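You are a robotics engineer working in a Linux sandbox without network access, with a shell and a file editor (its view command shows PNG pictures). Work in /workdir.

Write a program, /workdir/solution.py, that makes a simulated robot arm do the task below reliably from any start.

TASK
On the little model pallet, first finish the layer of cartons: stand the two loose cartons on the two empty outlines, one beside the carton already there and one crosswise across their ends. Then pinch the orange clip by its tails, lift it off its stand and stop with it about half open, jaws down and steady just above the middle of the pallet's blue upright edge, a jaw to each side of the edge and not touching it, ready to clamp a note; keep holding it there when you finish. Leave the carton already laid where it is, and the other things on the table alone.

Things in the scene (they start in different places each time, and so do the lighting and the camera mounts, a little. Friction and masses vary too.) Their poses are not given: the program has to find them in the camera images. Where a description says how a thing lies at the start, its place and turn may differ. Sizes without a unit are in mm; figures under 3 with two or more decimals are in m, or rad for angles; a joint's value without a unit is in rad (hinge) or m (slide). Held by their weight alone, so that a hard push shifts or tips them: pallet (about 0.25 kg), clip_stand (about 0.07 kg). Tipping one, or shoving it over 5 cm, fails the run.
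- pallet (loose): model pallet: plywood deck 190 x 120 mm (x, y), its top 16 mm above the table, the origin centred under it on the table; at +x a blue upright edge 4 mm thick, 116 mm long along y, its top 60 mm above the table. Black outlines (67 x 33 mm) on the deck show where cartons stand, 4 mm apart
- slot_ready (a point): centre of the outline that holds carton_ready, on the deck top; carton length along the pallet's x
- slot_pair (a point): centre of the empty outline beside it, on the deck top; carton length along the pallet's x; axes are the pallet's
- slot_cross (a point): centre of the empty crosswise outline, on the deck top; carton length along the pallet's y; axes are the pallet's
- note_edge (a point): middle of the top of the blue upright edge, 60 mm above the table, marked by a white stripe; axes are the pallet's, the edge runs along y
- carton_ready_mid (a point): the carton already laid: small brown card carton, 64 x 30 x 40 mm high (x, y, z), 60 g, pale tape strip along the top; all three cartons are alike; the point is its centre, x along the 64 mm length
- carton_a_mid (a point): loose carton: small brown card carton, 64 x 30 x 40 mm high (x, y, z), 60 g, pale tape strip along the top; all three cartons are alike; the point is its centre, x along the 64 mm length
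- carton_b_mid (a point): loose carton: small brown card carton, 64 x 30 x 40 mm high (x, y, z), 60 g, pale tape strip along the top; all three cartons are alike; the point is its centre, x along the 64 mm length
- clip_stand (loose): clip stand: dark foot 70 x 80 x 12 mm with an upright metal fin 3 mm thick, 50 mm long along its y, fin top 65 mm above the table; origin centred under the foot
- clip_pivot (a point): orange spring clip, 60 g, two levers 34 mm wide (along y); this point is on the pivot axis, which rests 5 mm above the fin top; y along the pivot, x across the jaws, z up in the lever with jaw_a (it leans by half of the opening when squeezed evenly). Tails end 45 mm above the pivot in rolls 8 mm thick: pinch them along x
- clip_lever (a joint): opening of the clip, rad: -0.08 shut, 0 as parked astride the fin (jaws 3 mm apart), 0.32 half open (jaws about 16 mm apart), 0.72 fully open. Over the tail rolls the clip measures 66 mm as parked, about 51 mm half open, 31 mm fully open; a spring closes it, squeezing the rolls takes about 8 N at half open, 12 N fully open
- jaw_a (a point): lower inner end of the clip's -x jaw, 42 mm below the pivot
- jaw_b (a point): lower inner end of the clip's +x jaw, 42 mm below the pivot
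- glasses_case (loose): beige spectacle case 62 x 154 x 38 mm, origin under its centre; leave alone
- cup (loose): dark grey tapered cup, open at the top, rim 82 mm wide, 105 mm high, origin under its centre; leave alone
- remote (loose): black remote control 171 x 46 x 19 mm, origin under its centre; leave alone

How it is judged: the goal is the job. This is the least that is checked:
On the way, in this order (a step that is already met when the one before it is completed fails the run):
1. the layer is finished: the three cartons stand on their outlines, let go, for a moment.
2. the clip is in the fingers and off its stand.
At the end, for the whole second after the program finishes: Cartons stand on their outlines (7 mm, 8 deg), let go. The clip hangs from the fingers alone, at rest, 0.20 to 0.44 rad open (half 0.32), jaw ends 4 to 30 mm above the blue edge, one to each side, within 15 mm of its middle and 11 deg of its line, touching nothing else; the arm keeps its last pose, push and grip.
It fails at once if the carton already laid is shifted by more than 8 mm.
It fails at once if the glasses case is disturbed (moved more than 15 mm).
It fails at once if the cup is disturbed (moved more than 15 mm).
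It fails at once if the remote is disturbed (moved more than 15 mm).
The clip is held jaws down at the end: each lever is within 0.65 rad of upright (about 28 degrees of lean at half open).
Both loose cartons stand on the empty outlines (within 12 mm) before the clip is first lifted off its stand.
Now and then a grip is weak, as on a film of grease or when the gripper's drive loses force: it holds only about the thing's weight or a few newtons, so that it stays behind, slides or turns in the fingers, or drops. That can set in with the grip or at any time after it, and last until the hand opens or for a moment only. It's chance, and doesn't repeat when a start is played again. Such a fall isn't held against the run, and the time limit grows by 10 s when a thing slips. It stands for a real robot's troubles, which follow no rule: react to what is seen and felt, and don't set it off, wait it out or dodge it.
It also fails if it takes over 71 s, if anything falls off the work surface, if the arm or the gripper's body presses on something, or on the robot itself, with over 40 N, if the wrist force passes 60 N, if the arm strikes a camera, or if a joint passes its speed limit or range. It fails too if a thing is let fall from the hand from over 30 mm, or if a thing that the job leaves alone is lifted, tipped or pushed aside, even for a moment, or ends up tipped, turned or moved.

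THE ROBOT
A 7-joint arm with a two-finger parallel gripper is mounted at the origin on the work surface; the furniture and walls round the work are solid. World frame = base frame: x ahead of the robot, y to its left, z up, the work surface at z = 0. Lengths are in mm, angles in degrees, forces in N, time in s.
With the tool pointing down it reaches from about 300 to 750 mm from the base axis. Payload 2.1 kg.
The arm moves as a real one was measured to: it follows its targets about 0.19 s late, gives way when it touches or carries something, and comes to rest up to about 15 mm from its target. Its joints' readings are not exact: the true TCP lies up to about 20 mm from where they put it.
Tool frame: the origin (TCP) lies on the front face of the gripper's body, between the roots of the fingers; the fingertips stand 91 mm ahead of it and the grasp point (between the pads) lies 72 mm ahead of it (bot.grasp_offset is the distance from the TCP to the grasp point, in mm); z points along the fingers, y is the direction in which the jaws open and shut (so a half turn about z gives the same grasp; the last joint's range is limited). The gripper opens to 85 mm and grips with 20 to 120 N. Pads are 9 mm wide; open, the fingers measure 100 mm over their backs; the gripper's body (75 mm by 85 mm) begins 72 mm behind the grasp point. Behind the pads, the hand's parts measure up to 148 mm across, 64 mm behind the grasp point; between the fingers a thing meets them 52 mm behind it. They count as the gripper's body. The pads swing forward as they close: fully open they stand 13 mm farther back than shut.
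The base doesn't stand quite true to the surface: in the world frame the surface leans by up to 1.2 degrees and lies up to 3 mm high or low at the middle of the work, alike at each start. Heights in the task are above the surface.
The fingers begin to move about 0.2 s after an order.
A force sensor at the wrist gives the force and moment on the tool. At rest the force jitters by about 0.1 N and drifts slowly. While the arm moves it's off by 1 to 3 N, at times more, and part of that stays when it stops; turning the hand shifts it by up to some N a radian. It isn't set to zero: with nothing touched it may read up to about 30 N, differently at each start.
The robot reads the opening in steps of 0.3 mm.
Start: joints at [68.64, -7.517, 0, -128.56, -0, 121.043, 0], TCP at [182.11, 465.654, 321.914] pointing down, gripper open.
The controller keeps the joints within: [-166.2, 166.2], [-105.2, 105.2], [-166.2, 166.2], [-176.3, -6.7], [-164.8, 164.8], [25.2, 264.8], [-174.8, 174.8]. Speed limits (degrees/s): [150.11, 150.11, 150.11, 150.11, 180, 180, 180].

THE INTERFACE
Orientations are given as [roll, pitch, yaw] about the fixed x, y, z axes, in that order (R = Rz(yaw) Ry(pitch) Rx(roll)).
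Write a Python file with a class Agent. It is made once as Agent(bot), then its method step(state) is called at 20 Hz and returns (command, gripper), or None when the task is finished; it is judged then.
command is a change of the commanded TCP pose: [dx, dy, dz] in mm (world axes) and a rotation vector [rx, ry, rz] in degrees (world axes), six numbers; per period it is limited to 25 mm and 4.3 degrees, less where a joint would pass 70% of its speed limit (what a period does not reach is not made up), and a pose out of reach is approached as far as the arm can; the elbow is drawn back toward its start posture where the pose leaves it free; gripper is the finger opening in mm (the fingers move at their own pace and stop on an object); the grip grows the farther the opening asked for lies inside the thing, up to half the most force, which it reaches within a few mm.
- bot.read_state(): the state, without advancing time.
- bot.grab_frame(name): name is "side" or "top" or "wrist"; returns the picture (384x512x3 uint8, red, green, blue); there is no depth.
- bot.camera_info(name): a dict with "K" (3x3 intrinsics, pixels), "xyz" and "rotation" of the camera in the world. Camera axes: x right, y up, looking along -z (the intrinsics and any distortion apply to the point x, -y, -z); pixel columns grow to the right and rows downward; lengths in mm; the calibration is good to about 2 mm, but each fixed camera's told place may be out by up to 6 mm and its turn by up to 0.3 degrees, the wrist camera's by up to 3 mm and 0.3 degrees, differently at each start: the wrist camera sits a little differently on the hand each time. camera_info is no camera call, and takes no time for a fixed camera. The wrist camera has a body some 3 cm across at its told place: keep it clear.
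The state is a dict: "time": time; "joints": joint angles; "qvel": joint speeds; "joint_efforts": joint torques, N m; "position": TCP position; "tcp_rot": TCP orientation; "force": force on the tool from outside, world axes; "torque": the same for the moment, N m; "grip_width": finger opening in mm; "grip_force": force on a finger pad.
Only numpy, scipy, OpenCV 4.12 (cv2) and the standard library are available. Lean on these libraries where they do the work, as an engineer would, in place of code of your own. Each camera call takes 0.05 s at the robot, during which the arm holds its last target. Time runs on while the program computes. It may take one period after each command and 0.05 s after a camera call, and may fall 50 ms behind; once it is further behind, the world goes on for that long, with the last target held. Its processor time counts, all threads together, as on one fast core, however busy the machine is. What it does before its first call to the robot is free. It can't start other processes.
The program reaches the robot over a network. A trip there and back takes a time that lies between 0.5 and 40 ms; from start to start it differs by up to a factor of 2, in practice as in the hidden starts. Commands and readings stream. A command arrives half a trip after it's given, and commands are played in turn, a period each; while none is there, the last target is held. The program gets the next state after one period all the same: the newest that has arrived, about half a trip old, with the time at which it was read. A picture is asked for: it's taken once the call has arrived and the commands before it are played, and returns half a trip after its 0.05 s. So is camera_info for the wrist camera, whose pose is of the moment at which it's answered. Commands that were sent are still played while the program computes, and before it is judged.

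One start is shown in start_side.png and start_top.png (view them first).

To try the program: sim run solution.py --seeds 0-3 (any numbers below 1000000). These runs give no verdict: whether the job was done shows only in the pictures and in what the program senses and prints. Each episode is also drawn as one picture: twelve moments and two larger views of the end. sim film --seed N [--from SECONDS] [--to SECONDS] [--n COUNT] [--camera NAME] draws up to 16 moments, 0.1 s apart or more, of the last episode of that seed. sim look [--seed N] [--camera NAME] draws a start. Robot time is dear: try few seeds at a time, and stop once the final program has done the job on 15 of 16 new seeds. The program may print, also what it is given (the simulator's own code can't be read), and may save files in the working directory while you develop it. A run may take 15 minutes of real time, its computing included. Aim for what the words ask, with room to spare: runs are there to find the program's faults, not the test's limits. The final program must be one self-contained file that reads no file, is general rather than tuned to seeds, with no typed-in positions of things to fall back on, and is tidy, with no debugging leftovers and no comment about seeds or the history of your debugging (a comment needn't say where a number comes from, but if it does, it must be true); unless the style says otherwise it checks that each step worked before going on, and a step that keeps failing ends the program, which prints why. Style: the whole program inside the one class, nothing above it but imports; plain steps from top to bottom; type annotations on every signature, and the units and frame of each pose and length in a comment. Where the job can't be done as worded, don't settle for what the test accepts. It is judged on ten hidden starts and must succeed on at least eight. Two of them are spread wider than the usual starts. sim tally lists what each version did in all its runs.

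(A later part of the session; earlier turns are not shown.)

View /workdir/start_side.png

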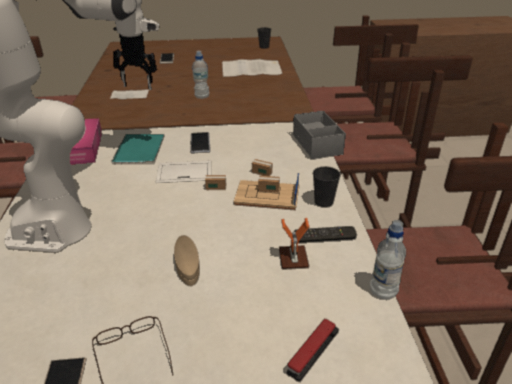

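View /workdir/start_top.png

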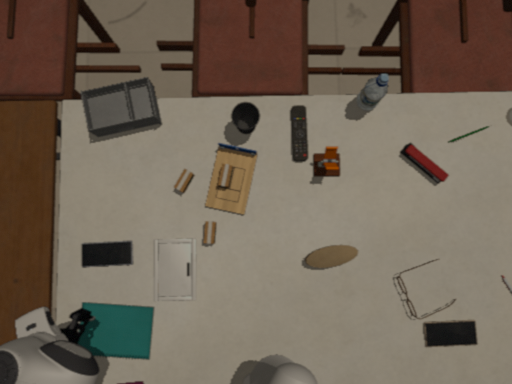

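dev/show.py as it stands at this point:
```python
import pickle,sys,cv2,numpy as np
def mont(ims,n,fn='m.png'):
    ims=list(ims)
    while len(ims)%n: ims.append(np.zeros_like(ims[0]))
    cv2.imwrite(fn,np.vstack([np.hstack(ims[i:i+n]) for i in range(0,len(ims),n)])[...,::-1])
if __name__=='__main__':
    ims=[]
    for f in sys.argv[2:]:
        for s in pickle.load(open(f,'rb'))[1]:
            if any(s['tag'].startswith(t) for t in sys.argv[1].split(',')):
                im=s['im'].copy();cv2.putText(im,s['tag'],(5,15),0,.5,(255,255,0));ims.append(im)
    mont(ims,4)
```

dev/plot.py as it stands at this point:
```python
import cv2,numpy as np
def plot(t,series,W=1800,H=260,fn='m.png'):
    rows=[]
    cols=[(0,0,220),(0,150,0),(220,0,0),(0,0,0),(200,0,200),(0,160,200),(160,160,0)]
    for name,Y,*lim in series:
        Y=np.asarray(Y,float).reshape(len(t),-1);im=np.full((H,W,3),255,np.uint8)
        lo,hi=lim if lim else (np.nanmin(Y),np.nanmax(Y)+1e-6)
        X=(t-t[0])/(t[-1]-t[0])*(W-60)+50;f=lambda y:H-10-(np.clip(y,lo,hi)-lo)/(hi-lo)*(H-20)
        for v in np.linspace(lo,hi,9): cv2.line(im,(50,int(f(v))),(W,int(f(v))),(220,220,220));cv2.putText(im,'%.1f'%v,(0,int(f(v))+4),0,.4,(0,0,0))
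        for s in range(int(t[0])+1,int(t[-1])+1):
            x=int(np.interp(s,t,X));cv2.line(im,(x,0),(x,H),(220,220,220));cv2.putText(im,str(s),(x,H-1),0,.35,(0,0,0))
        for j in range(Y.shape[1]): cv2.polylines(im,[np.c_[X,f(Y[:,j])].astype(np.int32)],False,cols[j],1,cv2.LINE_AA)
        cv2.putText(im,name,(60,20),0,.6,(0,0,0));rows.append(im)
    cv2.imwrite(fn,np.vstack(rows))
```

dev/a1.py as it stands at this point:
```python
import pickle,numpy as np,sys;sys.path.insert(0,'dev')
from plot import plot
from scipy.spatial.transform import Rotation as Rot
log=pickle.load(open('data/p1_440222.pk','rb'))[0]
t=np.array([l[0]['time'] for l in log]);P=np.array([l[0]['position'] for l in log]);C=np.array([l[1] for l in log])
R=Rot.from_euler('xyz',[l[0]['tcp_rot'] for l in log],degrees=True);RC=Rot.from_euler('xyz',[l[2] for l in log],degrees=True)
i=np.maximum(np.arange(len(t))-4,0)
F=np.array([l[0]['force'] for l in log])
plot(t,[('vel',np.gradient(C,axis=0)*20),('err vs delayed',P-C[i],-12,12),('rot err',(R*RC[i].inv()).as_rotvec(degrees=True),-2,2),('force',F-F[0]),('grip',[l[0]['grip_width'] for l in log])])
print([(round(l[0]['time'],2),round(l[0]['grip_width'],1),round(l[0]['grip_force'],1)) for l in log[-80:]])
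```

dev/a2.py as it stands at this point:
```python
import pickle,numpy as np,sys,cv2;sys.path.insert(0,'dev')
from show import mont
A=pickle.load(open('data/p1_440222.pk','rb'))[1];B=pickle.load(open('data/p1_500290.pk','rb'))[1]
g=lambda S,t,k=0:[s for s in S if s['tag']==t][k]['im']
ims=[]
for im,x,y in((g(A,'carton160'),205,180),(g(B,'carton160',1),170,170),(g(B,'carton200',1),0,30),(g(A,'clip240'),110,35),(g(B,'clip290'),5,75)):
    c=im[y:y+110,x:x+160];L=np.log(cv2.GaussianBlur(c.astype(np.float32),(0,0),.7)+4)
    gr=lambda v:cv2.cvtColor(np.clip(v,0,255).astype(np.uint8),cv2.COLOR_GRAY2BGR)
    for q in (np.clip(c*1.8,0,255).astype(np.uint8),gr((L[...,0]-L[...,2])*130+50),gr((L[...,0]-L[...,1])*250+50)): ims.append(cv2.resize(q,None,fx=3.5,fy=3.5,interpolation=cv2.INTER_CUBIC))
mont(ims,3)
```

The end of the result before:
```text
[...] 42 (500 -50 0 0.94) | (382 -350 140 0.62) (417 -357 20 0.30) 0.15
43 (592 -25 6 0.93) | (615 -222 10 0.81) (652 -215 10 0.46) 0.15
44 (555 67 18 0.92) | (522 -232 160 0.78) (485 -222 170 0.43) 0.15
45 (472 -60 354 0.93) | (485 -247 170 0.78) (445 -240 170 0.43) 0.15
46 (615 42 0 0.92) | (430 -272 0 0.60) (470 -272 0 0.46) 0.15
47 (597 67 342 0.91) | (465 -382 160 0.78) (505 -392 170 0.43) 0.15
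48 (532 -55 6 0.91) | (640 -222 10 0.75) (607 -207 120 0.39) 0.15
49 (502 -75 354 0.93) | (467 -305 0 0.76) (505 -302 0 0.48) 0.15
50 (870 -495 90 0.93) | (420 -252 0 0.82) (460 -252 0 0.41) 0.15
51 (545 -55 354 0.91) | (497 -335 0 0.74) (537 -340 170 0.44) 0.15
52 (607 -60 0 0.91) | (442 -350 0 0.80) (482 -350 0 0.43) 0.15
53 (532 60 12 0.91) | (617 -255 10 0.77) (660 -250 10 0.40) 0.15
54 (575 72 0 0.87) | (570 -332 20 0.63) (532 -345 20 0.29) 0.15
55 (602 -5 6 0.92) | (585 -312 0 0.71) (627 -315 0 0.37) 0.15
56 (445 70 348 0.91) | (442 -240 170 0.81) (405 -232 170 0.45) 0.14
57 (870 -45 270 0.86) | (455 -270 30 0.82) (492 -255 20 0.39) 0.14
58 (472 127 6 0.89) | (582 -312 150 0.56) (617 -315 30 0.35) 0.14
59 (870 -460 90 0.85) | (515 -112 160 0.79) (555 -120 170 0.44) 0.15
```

```bash
cd /workdir; sim run dev/p2.py --seeds 0; sim run dev/p2.py --seeds 6; python3 dev/show.py pal,clip data/p2_*.pk; cp m.png m2.png; f=$(ls data/p2_*|head -1); sed -i "s#data/p1_440222.pk#$f#; /^print/d" dev/a1.py; python3 dev/a1.py
```

View /workdir/m2.png

View /workdir/m.png

```text
seed 0: ran (21.72 s, 0.18 s of it while the program computed)
  peaks (forces smoothed over 0.04 s; joint_speed as a share of its limit): {'wrist_N': 1.16, 'joint_speed': 0.55}
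  printed:
    [(np.float64(582.5), np.float64(120.0), np.float64(0.0), 0.8903161287307739)] [(np.float64(650.0), np.float64(277.5), np.float64(20.0), 0.8563043475151062), (np.float64(447.5), np.float64(227.5), np.float64(170.0), 0.8415268659591675), (np.float64(645.0), np.float64(-427.5), np.float64(50.0), 0.6153753399848938), (np.float64(870.0), np.float64(-415.0), np.float64(0.0), 0.5577847361564636)] [(np.float64(567.5), np.float64(-297.5), np.float64(0.0), 0.776391863822937), (np.float64(607.5), np.float64(-300.0), np.float64(0.0), 0.4181455969810486)]
    [650. 278. 200.] 110.0 err [ 4.7  1.9 -0.3] [ 0.75  0.35 -0.12] [ 28.  37.  -7. -85.   6. 121. -90.] [ 0.5 -1.3  3.  -0.   0.6  1. ]
    [650. 278. 160.] 110.0 err [-0.8 -0.1  0.2] [ 0.02 -0.12 -0.13] [ 26.  38.  -4. -88.   3. 127. -88.] [ 4.4  1.3 -1.2 -0.2 -1.  -0.6]
    [582. 120. 260.] 90.0 err [-3.9 -0.8 -0.7] [ 0.02  0.05 -0.01] [  17.   12.   -5. -115.    1.  126.  -79.] [-0.2 -1.3  5.9 -0.9  0.4 -0.5]
    [582. 120. 190.] 90.0 err [ 1.5  0.3 -2.5] [ 0.   -0.06  0.  ] [  15.   18.   -3. -117.    1.  135.  -79.] [-3.8 -0.8  4.7 -0.1 -1.  -0.5]
    [552. 120. 190.] 0.0 err [-1.1  1.5  0.1] [ 0.19  0.02 -0.64] [  19.   13.   -6. -123.    2.  137.   11.] [-1.9  1.1  3.9  1.  -0.7 -0.4]
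    [552. 120. 290.] 0.0 err [-0.4 -0.5  0.3] [-0.04  0.06  0.32] [  16.    5.   -4. -118.    0.  123.   12.] [ 5.5 -0.2  2.  -1.1  0.6 -0.5]
    [ 568. -298.  290.] 90.0 err [ 1.6 -2.3 -0.3] [ 0.3  -0.01  0.23] [ -22.   19.   -7. -100.    3.  118. -120.] [ 2.4 -1.2  3.2  1.3 -0.2  0.5]
    [ 568. -298.  250.] 90.0 err [ 1.2 -0.5 -1.2] [-0.11 -0.01 -0.07] [ -24.   21.   -4. -103.    2.  124. -119.] [-1.5 -1.3  1.8 -1.1 -0.4 -0.5]
seed 0 drawn, picture: /workdir/pics/film_5_0.png
1 run
seed 6: ran (21.6 s, 0.17 s of it while the program computed)
  peaks (forces smoothed over 0.04 s; joint_speed as a share of its limit): {'wrist_N': 0.91, 'joint_speed': 0.54}
  printed:
    [(np.float64(607.5), np.float64(-20.0), np.float64(354.0), 0.90327388048172)] [(np.float64(470.0), np.float64(375.0), np.float64(150.0), 0.8813654184341431), (np.float64(447.5), np.float64(227.5), np.float64(10.0), 0.8553080558776855), (np.float64(557.5), np.float64(-187.5), np.float64(40.0), 0.5971366763114929), (np.float64(645.0), np.float64(-432.5), np.float64(50.0), 0.594254195690155)] [(np.float64(550.0), np.float64(-180.0), np.float64(40.0), 0.7715237736701965), (np.float64(522.5), np.float64(-202.5), np.float64(40.0), 0.33830222487449646)]
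    [470. 375. 200.] 60.0 err [ 2.2  1.2 -0.7] [ 0.25  0.16 -0.12] [  45.   18.   -7. -114.    3.  133.  -24.] [3.  4.  1.  1.1 0.3 0.6]
    [470. 375. 160.] 60.0 err [ 1.5  0.7 -1.6] [ 0.06 -0.    0.51] [  43.   22.   -4. -116.    3.  138.  -24.] [-0.1 -0.8  2.7  0.1 -0.9  0.5]
    [608. -20. 260.] 84.0 err [ 3.5 -1.3 -1.6] [ 0.13  0.17 -0.04] [   5.   15.   -8. -110.    3.  124.  -88.] [4.2 0.3 3.  1.2 0.6 0.6]
    [608. -20. 190.] 84.0 err [ 1.6  0.6 -2.5] [ 0.45 -0.04  0.05] [   2.   20.   -4. -113.    3.  134.  -88.] [-2.8 -0.6  3.3 -0.1 -0.9  0.4]
    [578. -20. 190.] -6.0 err [-0.7  1.  -0.2] [ 0.31 -0.02 -0.65] [   5.   15.   -7. -121.    3.  136.    2.] [-1.7  1.5  4.3  0.8 -0.9 -0.5]
    [578. -20. 290.] -6.0 err [-0.3 -0.1  0.4] [-0.09  0.06 -0.08] [   2.    7.   -4. -115.    1.  123.    4.] [ 5.2 -1.9  2.  -0.9  0.8 -0.6]
    [ 550. -180.  290.] 130.0 err [-0.1 -1.1  0.3] [-0.13  0.05 -9.49] [ -16.    8.   -2. -115.    0.  123. -139.] [-4.2 -0.   6.2  0.2 -0.1  3. ]
    [ 550. -180.  250.] 130.0 err [-0.6  0.1 -0. ] [-0.11 -0.09 -9.25] [ -17.   10.   -1. -118.    0.  128. -139.] [ 4.7 -1.3 -0.3  0.6 -1.   3. ]
seed 6 drawn, picture: /workdir/pics/film_6_6.png
1 run
```

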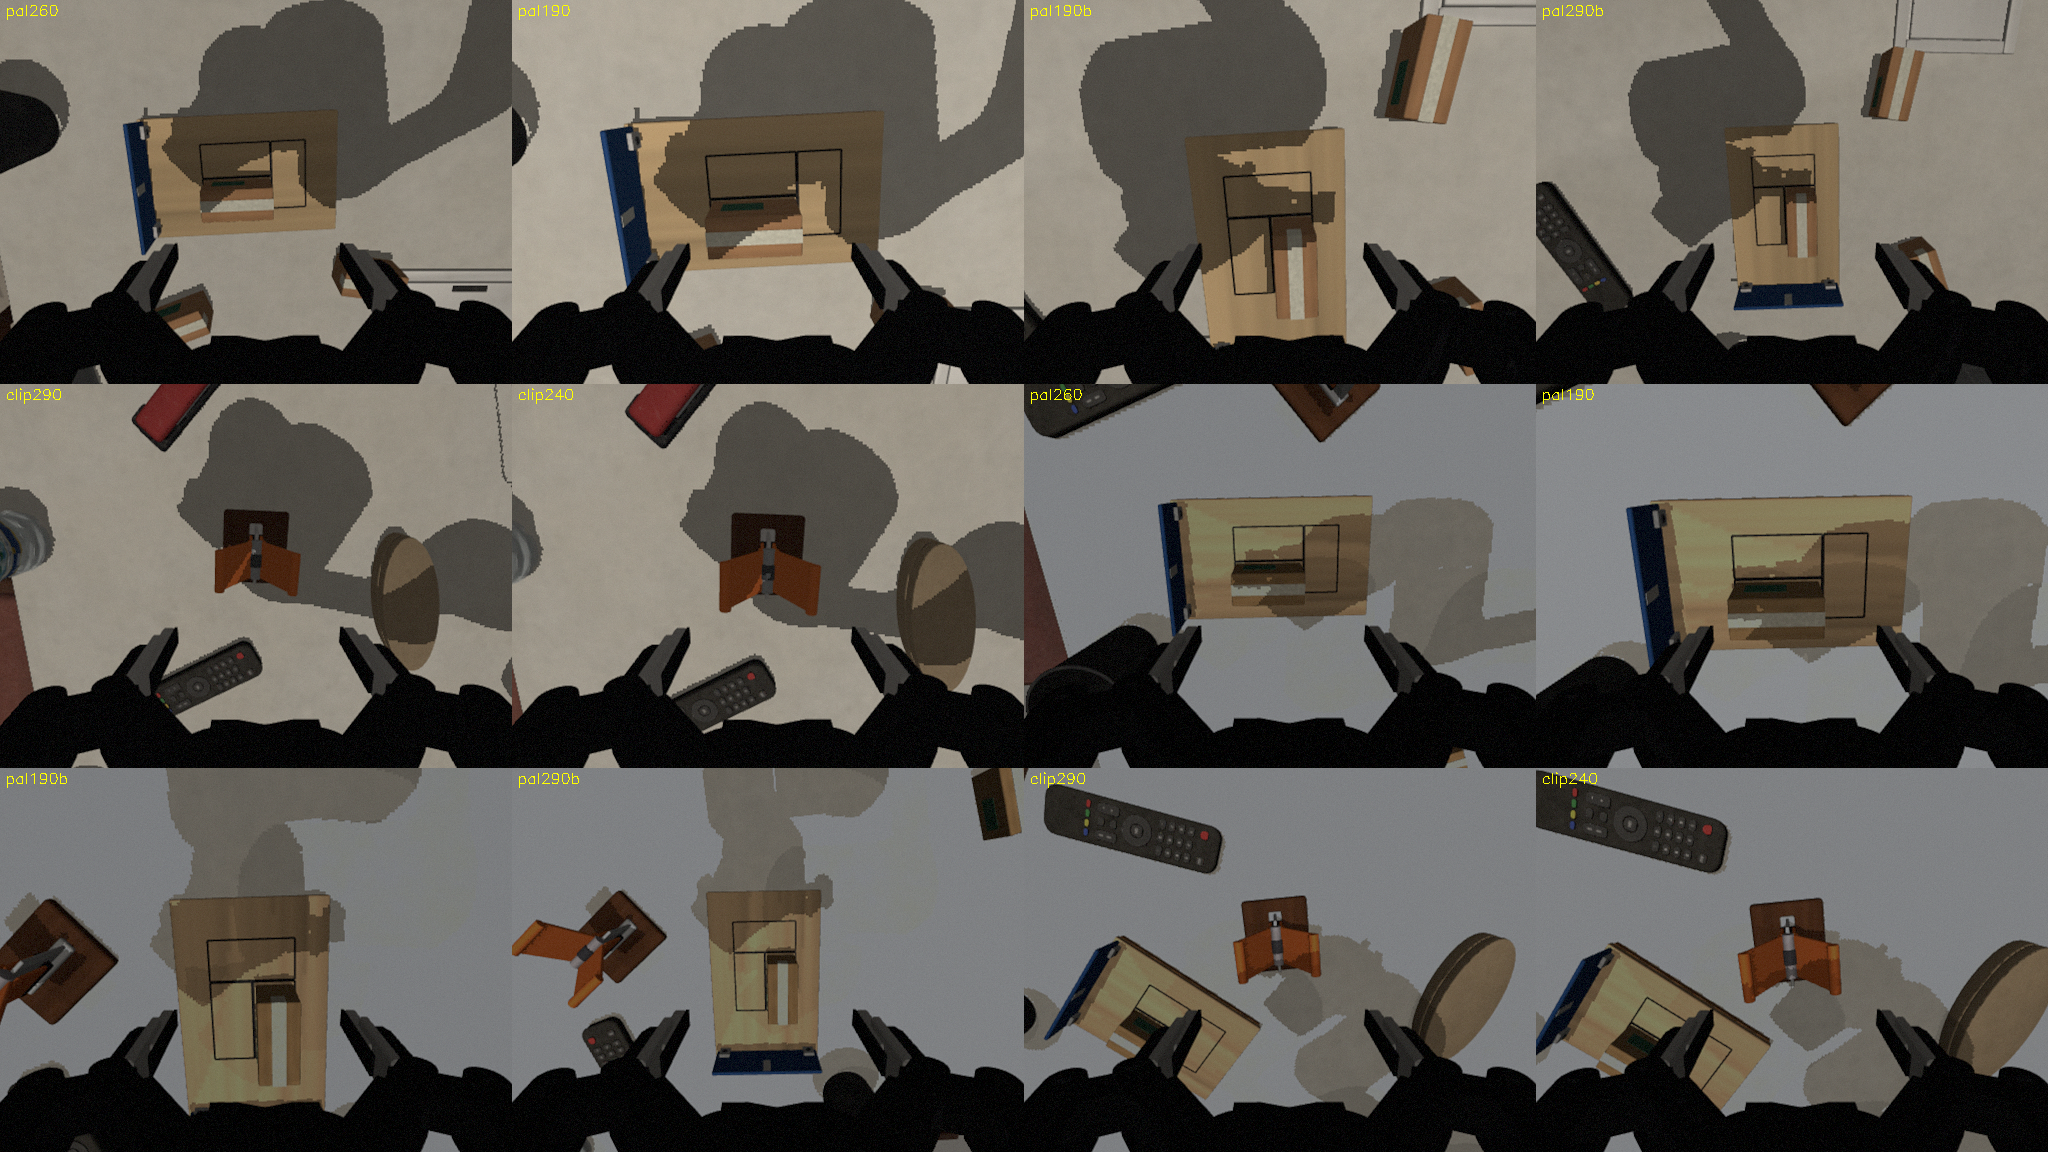

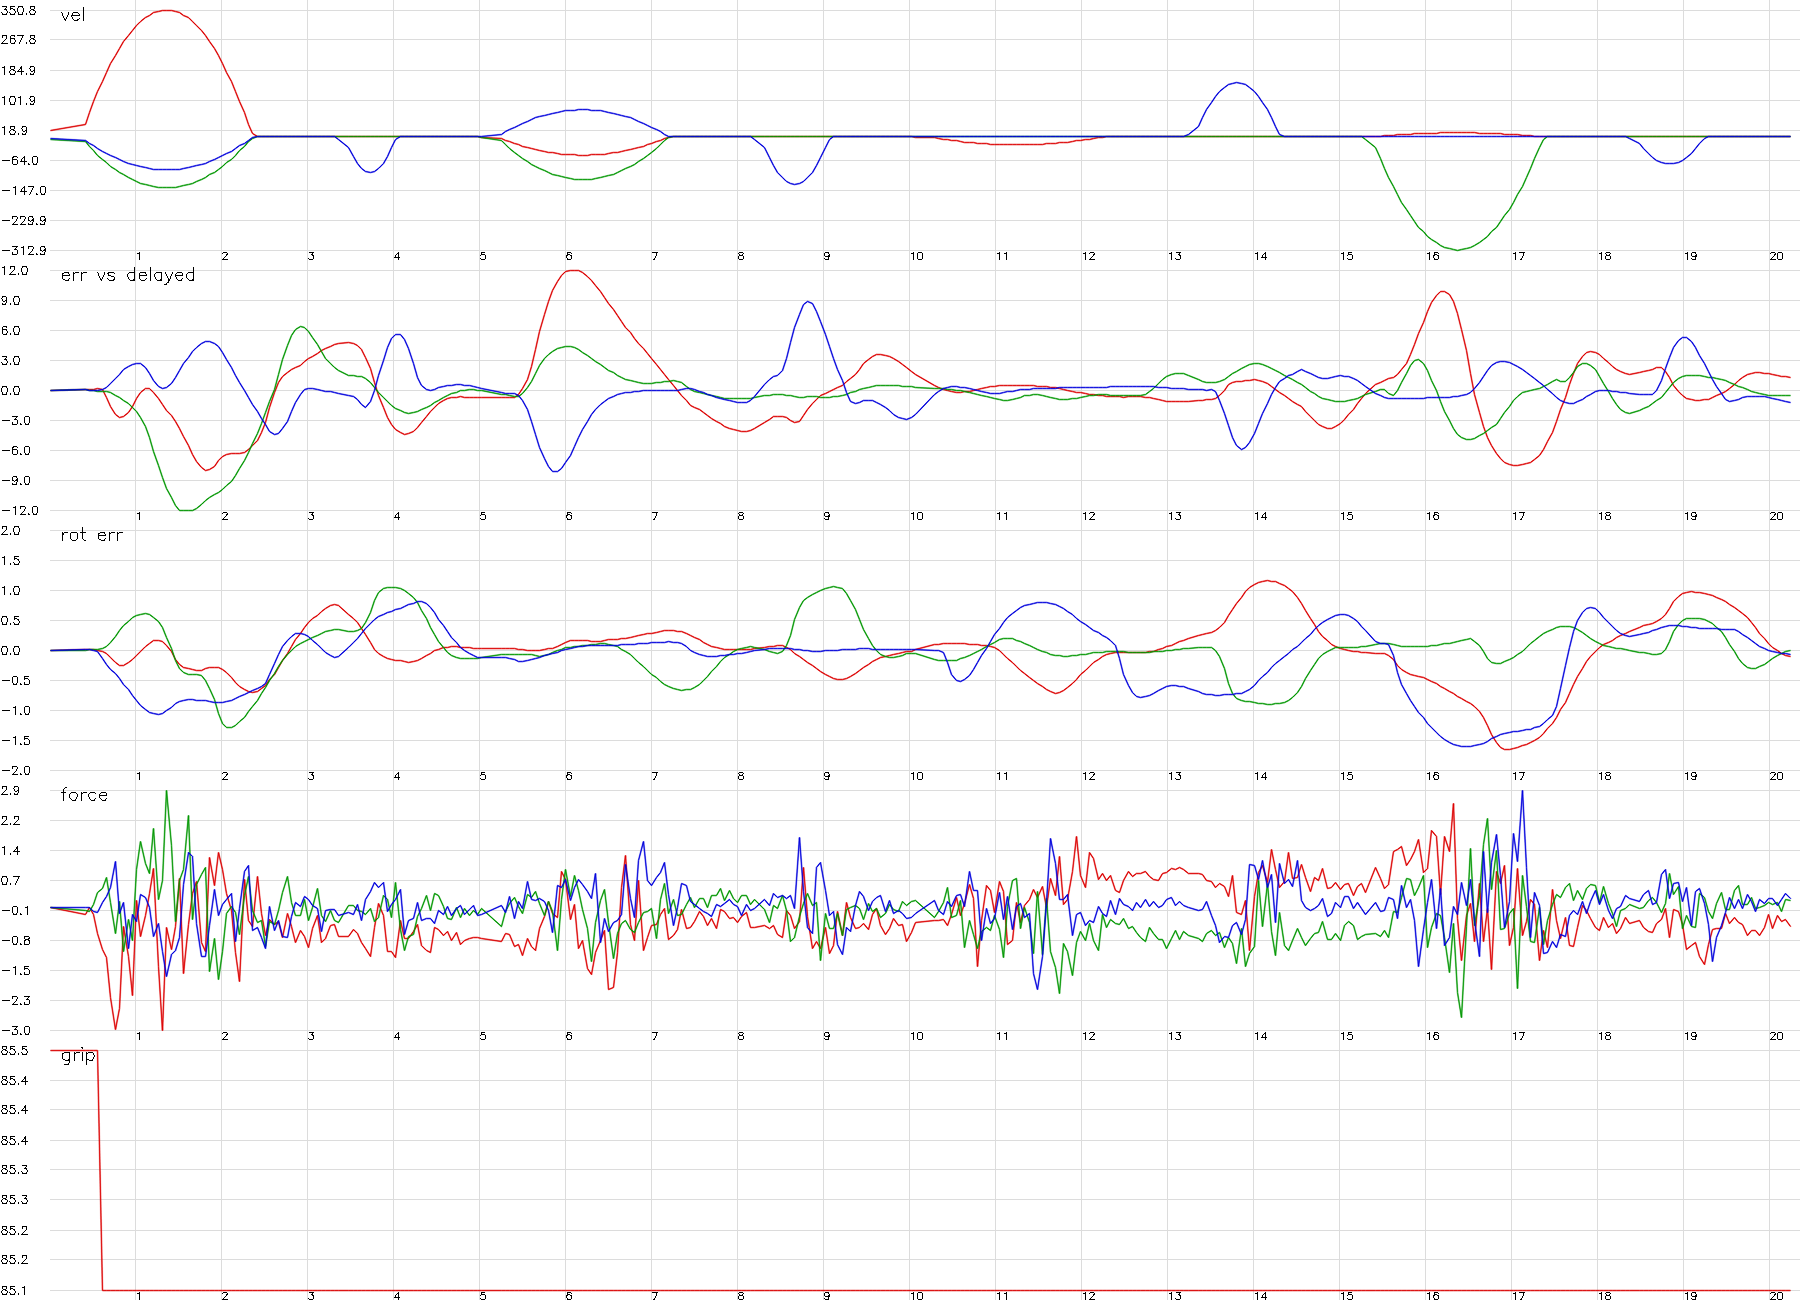

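```bash
cd /workdir; which gcc cc; cat > dev/arm.py <<'E'
import pickle,numpy as np,glob,sys
from scipy.spatial.transform import Rotation as Rot
A=[0,0,0,.0825,-.0825,0,.088];Dd=[.333,0,.316,0,.384,0,0];AL=np.radians([0,-90,90,90,-90,90,90])
TOOL=.107+.0718
def fk(q,tool=None):
    T=np.eye(4);Ts=[]
    for i in range(7):
        ca,sa,c,s=np.cos(AL[i]),np.sin(AL[i]),np.cos(q[i]),np.sin(q[i])
        T=T@np.array([[c,-s,0,A[i]],[s*ca,c*ca,-sa,-sa*Dd[i]],[s*sa,c*sa,ca,ca*Dd[i]],[0,0,0,1]]);Ts.append(T)
    Ts=np.array(Ts);p=T[:3,3]+T[:3,2]*(TOOL if tool is None else tool)
    return p,T[:3,:3],Ts
def jac(Ts,p):
    z=Ts[:,:3,2];return np.vstack([np.cross(z,p-Ts[:,:3,3]).T,z.T])
if __name__=='__main__':
    np.set_printoptions(precision=2,suppress=True,linewidth=200)
    log=pickle.load(open(sorted(glob.glob('data/p1*'))[0],'rb'))[0]
    for l in log[::60]:
        p,R,_=fk(np.radians(l[0]['joints']),.107);print(R.T@(l[0]['position']-p*1e3),(Rot.from_matrix(R).inv()*Rot.from_euler('xyz',l[0]['tcp_rot'],degrees=True)).as_rotvec(degrees=True))
E
python3 dev/arm.py
```

```text
[ -0.    -0.   100.83] [ 0. -0. -0.]
[ -0.    -0.   100.83] [ 0. -0.  0.]
[ -0.    -0.   100.83] [ 0. -0.  0.]
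[  0.    -0.   100.83] [0. 0. 0.]
[  0.    -0.   100.83] [0. 0. 0.]
[ -0.    -0.   100.83] [ 0. -0.  0.]
[ -0.    -0.   100.83] [ 0. -0. -0.]
[  0.     0.   100.83] [-0.  0. -0.]
[  0.     0.   100.83] [-0.  0.  0.]
which: no gcc in (/usr/local/sbin:/usr/local/bin:/usr/sbin:/usr/bin:/sbin:/bin)
which: no cc in (/usr/local/sbin:/usr/local/bin:/usr/sbin:/usr/bin:/sbin:/bin)
```

```bash
cd /workdir; sed -i 's/^TOOL=.*/TOOL=.107+.10083/' dev/arm.py; cat > dev/id.py <<'E'
import sys;sys.path.insert(0,'dev')
from arm import *
from plot import plot
q0=np.radians([68.64,-7.517,0,-128.56,0,121.043,0])
def ikstep(q,p,R,kn):
    for it in range(3):
        pc,Rc,Ts=fk(q);J=jac(Ts,pc);Ji=np.linalg.pinv(J)
        e=np.r_[p-pc,Rot.from_matrix(R@Rc.T).as_rotvec()]
        q=q+Ji@e+(kn*(np.eye(7)-Ji@J)@(q0-q) if it==0 else 0)
    return q
if __name__=='__main__':
    log=pickle.load(open('data/p1_440222.pk','rb'))[0][:340]
    t=np.array([l[0]['time'] for l in log]);Q=np.array([l[0]['joints'] for l in log]);S=[]
    for kn in (.03,.05,.08):
        q=q0.copy();QD=[];off=fk(q0)[0]*1e3-log[0][1]
        for l in log:
            q=ikstep(q,(l[1]+off)/1e3,Rot.from_euler('xyz',l[2],degrees=True).as_matrix(),kn);QD.append(np.degrees(q))
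        QD=np.array(QD);i=np.maximum(np.arange(len(t))-3,0)
        S.append(('err kn=%g'%kn,QD[i]-Q,-3,3))
    plot(t,S+[('qvel',[l[0]['qvel'] for l in log],-20,20),('q3',np.c_[Q[:,2],QD[:,2]])],H=300)
E
python3 dev/id.py
```

View /workdir/m.png

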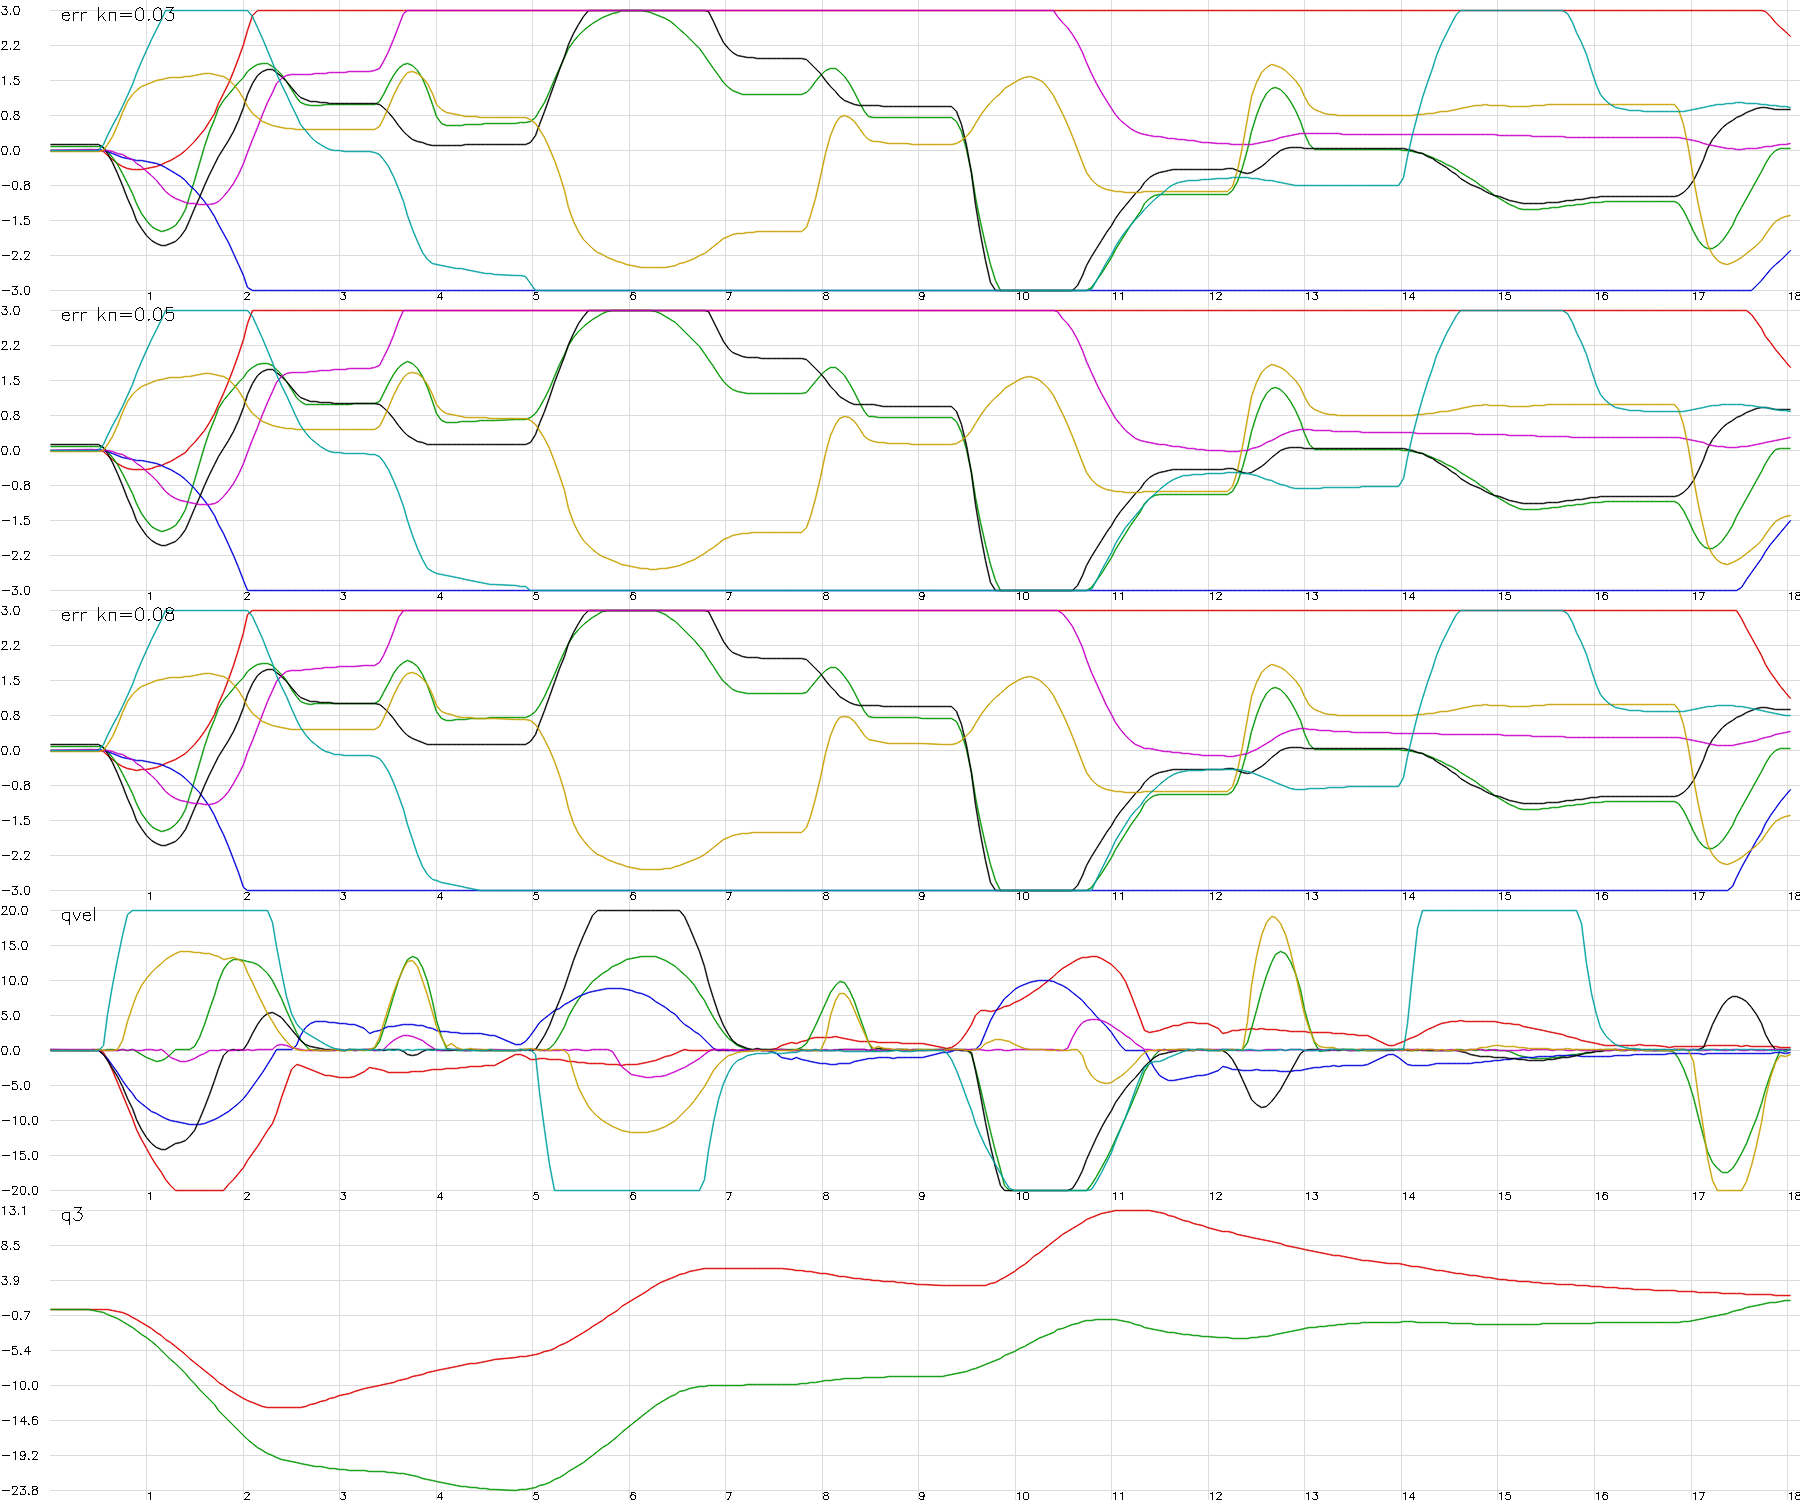

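```bash
cd /workdir; cat > dev/plant.py <<'E'
import sys;sys.path.insert(0,'dev')
from arm import *
q0=np.radians([68.64,-7.517,0,-128.56,0,121.043,0])
MASS=[4.97,.65,3.23,3.59,1.23,1.67,.74+1.2];COM=np.array([[0,0,-.05],[0,-.03,0],[.03,.04,-.07],[-.05,.1,.03],[-.01,.04,-.04],[.06,-.01,-.01],[0,0,.13]])
def ikstep(q,p,R,kn=.04):
    for it in range(2):
        pc,Rc,Ts=fk(q);J=jac(Ts,pc);Ji=np.linalg.pinv(J);E=R@Rc.T
        e=np.r_[p-pc,(E[2,1]-E[1,2])/2,(E[0,2]-E[2,0])/2,(E[1,0]-E[0,1])/2]
        q=q+Ji@e+(-kn*(np.eye(7)-Ji@J)[:,2]*q[2] if it==0 else 0)
    return q
def mats(q):
    p,R,Ts=fk(q);M=np.eye(7)*.12
    for i in range(7):
        J=jac(Ts,Ts[i,:3,3]+Ts[i,:3,:3]@COM[i]);J[:,i+1:]=0;M+=MASS[i]*J[:3].T@J[:3]+.004*MASS[i]*J[3:].T@J[3:]
    return M,jac(Ts,Ts[6,:3,3]+Ts[6,:3,2]*.107)
X0=np.r_[40,30,50,25,35,25,10, 4,6,5,5,3,2,1, 750,15,37,2, 1,1,1,1,.6,.5,.3, .04]
def advance(x,q,v,qd0,qd1,M,J,n=5,dt=.01):
    K=np.diag(x[:7])+J.T@(np.repeat(x[14:16],3)[:,None]*J);D=np.diag(x[7:14])+J.T@(np.repeat(x[16:18],3)[:,None]*J);f=x[18:25]
    H=M/dt+D+K*dt
    for k in range(n):
        b=M@v/dt+K@(qd0+(qd1-qd0)*(k+1)/n-q);v=v.copy()
        for it in range(4):
            for j in range(7):
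                r=b[j]-H[j]@v+H[j,j]*v[j];v[j]=(r-f[j] if r>f[j] else r+f[j] if r<-f[j] else 0)/H[j,j]
        q=q+v*dt
    return q,v
E
cat > dev/id.py <<'E'
import sys,os;sys.path.insert(0,'dev');os.environ['OPENBLAS_NUM_THREADS']='1'
from plant import *
from plot import plot
from scipy.optimize import least_squares
from multiprocessing import Pool
D=[]
for f,n in (('data/p1_440222.pk',340),('data/p1_500290.pk',300)):
    log=pickle.load(open(f,'rb'))[0][:n]
    t=np.array([l[0]['time'] for l in log]);Q=np.radians([l[0]['joints'] for l in log])
    q=q0.copy();QD=[];off=fk(q0)[0]*1e3-log[0][1]
    T=np.arange(0,t[-1],.05);idx=np.clip(np.searchsorted(t,T+.025),0,len(t)-1)
    idx=np.clip(np.searchsorted(t,T+.025)-1,0,len(t)-1);last=-1
    for i in idx:
        l=log[min(i+1,len(log)-1)]
        if i!=last:q=ikstep(q,(l[1]+off)/1e3,Rot.from_euler('xyz',l[2],degrees=True).as_matrix())
        last=i;QD.append(q)
    Qm=np.array([np.interp(T,t,Q[:,j]) for j in range(7)]).T
    D.append((T,np.array(QD),Qm,[mats(q) for q in Qm]))
def run(x,d):
    T,QD,Qm,MJ=d;q=Qm[0].copy();v=np.zeros(7);out=[q]
    QD=np.array([np.interp(T-x[25],T,QD[:,j]) for j in range(7)]).T
    for i in range(1,len(T)):
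        q,v=advance(x,q,v,QD[i-1],QD[i],*MJ[i],n=2,dt=.025);out.append(q)
    return np.array(out)
def err(x,d):
    o=run(x,d);return np.array([d[3][i][1]@(o[i]-d[2][i]) for i in range(len(o))])*[1e3,1e3,1e3,200,200,200]
def res(z): return np.r_[np.concatenate([err(X0*np.exp(z),d).ravel() for d in D]),z*4]
if __name__=='__main__':
    np.set_printoptions(precision=3,suppress=True,linewidth=200)
    with Pool(4) as P:
        def jf(z):
            r=P.map(res,[z]+[z+.03*e for e in np.eye(26)]);return (np.array(r[1:])-r[0]).T/.03
        s=least_squares(res,np.zeros(26),jf,loss='soft_l1',max_nfev=15)
    x=X0*np.exp(s.x);print(x,np.sqrt(np.mean(s.fun**2)));np.save('data/plant.npy',x)
    d=D[0];plot(d[0],[('cart resid',err(x,d),-5,5),('qd-q',np.degrees(d[1]-d[2]),-3,3),('model-q',np.degrees(run(x,d)-d[2]),-3,3)],H=300)
E
time python3 dev/id.py
```

View /workdir/m.png

```text
[ 50.12   22.128 119.36   23.315  46.833  25.22   16.611   9.356   5.824  17.067   5.54    4.733   1.29    2.505 366.575  12.898  20.044   1.367   0.635   0.869   1.095   0.78    1.034   0.653
   0.475   0.127] 1.3415693232251884

real	0m10.622s
user	0m31.296s
sys	0m0.132s
```

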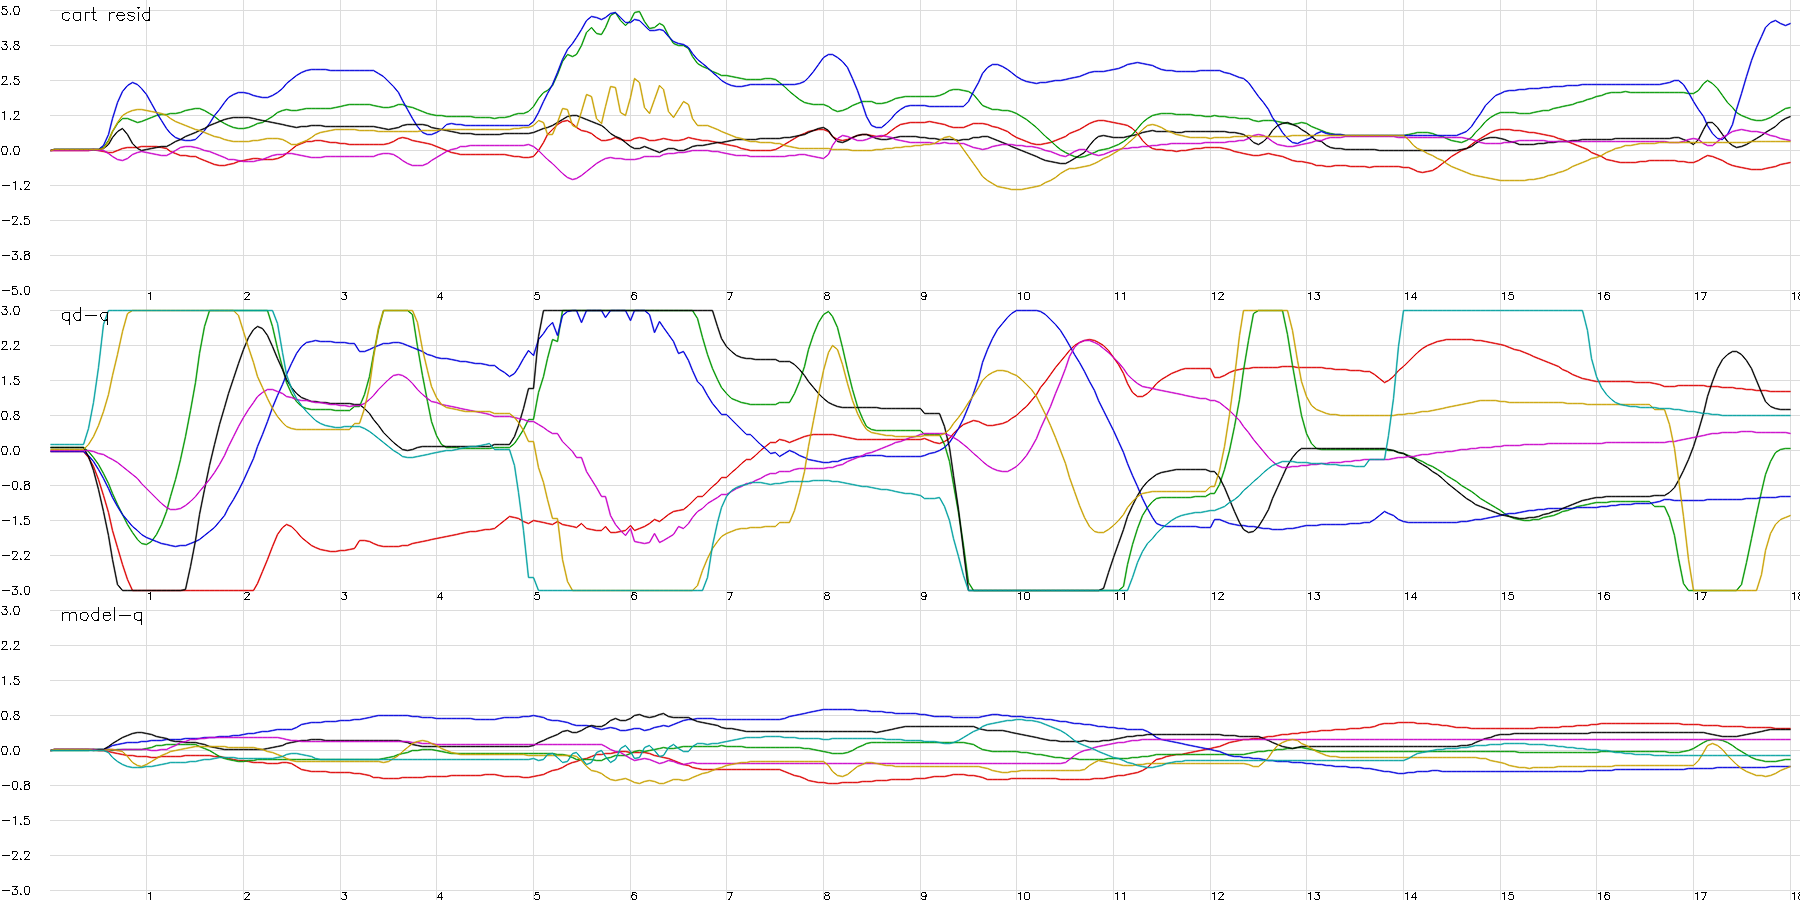

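```bash
cd /workdir; cat > dev/tune.py <<'E'
import sys,os;sys.path.insert(0,'dev');os.environ['OPENBLAS_NUM_THREADS']='1'
from plant import *
from plot import plot
from multiprocessing import Pool
x=np.load('data/plant.npy')
def rv(E): return np.array([E[2,1]-E[1,2],E[0,2]-E[2,0],E[1,0]-E[0,1]])/2
def down(y): return Rot.from_euler('xyz',[180,0,y],degrees=True)
def path(seed):
    r=np.random.default_rng(seed);p,R,_=fk(q0);p=p*1e3+R[:,2]*72;yaw=68.64;out=[];mark=[]
    def mv(p1,y1,T,hold,m):
        nonlocal p,yaw
        n=int(T*20)
        for i in range(1,n+1):
            u=i/n;u=u*u*(3-2*u);out.append((p+(p1-p)*u,down(yaw+(y1-yaw)*u).as_matrix()));mark.append(m*.3 if u>.7 else 0)
        for i in range(hold): out.append(out[-1]);mark.append(m*(.3 if i<8 else 1))
        p,yaw=p1,y1
    for k in range(4):
        g=np.array([r.uniform(420,650),r.uniform(100,350) if k%2==0 else r.uniform(-150,50),100]);y=r.uniform(0,110)
        mv(g,y,2,6,0);g=g+np.r_[r.normal(0,6,2),-45];mv(g,y+r.normal(0,3),.7,14,1);mv(g-[0,0,30],yaw,.9,12,1);mv(g+[0,0,45],yaw,.7,0,0)
    return out,np.array(mark)
def sim(c,seed,delay):
    kp,ki,kd,kpr,kir,lag,al,gate=c
    ref,mark=path(seed);q=q0.copy();v=np.zeros(7);qd=q0.copy();QD=[qd]*6;I=np.zeros(6);E=[];ep=np.zeros(6);fp,fR=ref[0][0].copy(),ref[0][1]
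    for i,(p,R) in enumerate(ref):
        pm,Rm,_=fk(q);pm=pm*1e3+Rm[:,2]*72
        j=max(i-int(lag),0);j2=max(j-1,0);fr=lag%1;pd=ref[j][0]*(1-fr)+ref[j2][0]*fr;Rd=ref[j][1]
        fp=fp+al*(pd-fp);fR=Rot.from_rotvec(al*rv(Rd@fR.T)).as_matrix()@fR
        e=np.r_[fp-pm,rv(fR@Rm.T)];sp=np.linalg.norm(p-fp)/gate
        I+=e*np.repeat([ki,kir],3)/(1+sp);b=I+e*np.repeat([kp,kpr],3)+(e-ep)*np.repeat([kd,0],3);ep=e
        Rc=Rot.from_rotvec(b[3:]).as_matrix()@R;qd=ikstep(qd,(p+b[:3]-72*Rc[:,2])/1e3,Rc);QD.append(qd)
        d=delay/.05-1;k=int(d);f=d-k;g=lambda m:QD[-1-k-m]*(1-f)+QD[-2-k-m]*f
        q,v=advance(x,q,v,g(1),g(0),*mats(q),n=2,dt=.025);E.append(np.r_[p-pm,np.degrees(rv(R@Rm.T))])
    return np.array(E),mark
def cost(c):
    s=[]
    for seed,dl in ((0,.115),(1,.15),(2,.135)):
        E,m=sim(c,seed,dl);s.append((m*(E[:,0]**2+E[:,1]**2+(m==1)*.5*E[:,2]**2+.7*(E[:,3:]**2).sum(1))).sum()/m.sum())
    return np.sqrt(np.mean(s))
if __name__=='__main__':
    np.set_printoptions(precision=3,suppress=True,linewidth=200)
    print('open',cost([0,0,0,0,0,4,1,15]),'I',cost([0,.16,0,0,.16,5,1,15]))
    mu=np.log([.6,.12,.5,.3,.08,3,.5,30]);sg=np.array([.5,.5,.8,.8,.8,.2,.3,1]);r=np.random.default_rng(0)
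    with Pool(4) as P:
        for it in range(9):
            Z=mu+sg*r.normal(size=(40,8));Z[:,6]=np.minimum(Z[:,6],0);c=np.nan_to_num(P.map(cost,list(np.exp(Z))),nan=99);o=np.argsort(c)[:8];mu=Z[o].mean(0);sg=.5*sg+.5*Z[o].std(0);print(c[o[0]],np.exp(mu),flush=True)
    E,m=sim(np.exp(mu),5,.135);plot(np.arange(len(E))*.05,[('pos',E[:,:3],-4,4),('rot',E[:,3:],-2,2),('m',m)])
E
time python3 dev/tune.py
```

View /workdir/m.png

```text
open 5.294100032894312 I 4.017485901658198
2.408677613725932 [ 0.645  0.087  0.522  0.282  0.037  3.22   0.414 16.532]
2.2460255591681637 [ 0.758  0.088  0.798  0.345  0.028  3.519  0.434 11.904]
2.1201740850163127 [0.847 0.07  0.922 0.498 0.025 3.454 0.439 6.697]
2.1066657247350142 [0.803 0.071 0.979 0.499 0.029 3.351 0.452 4.055]
1.9933459364910766 [0.781 0.091 1.385 0.498 0.029 3.181 0.504 1.975]
1.9850523922144556 [0.767 0.076 1.733 0.507 0.031 3.017 0.536 1.542]
1.9184253624475178 [0.737 0.086 1.687 0.49  0.018 2.846 0.582 1.614]
1.9186509634369868 [0.779 0.086 1.831 0.42  0.018 2.539 0.548 0.865]
1.8969095981302313 [0.731 0.1   1.851 0.509 0.024 2.402 0.586 0.788]

real	1m49.035s
user	5m58.342s
sys	0m0.132s
```

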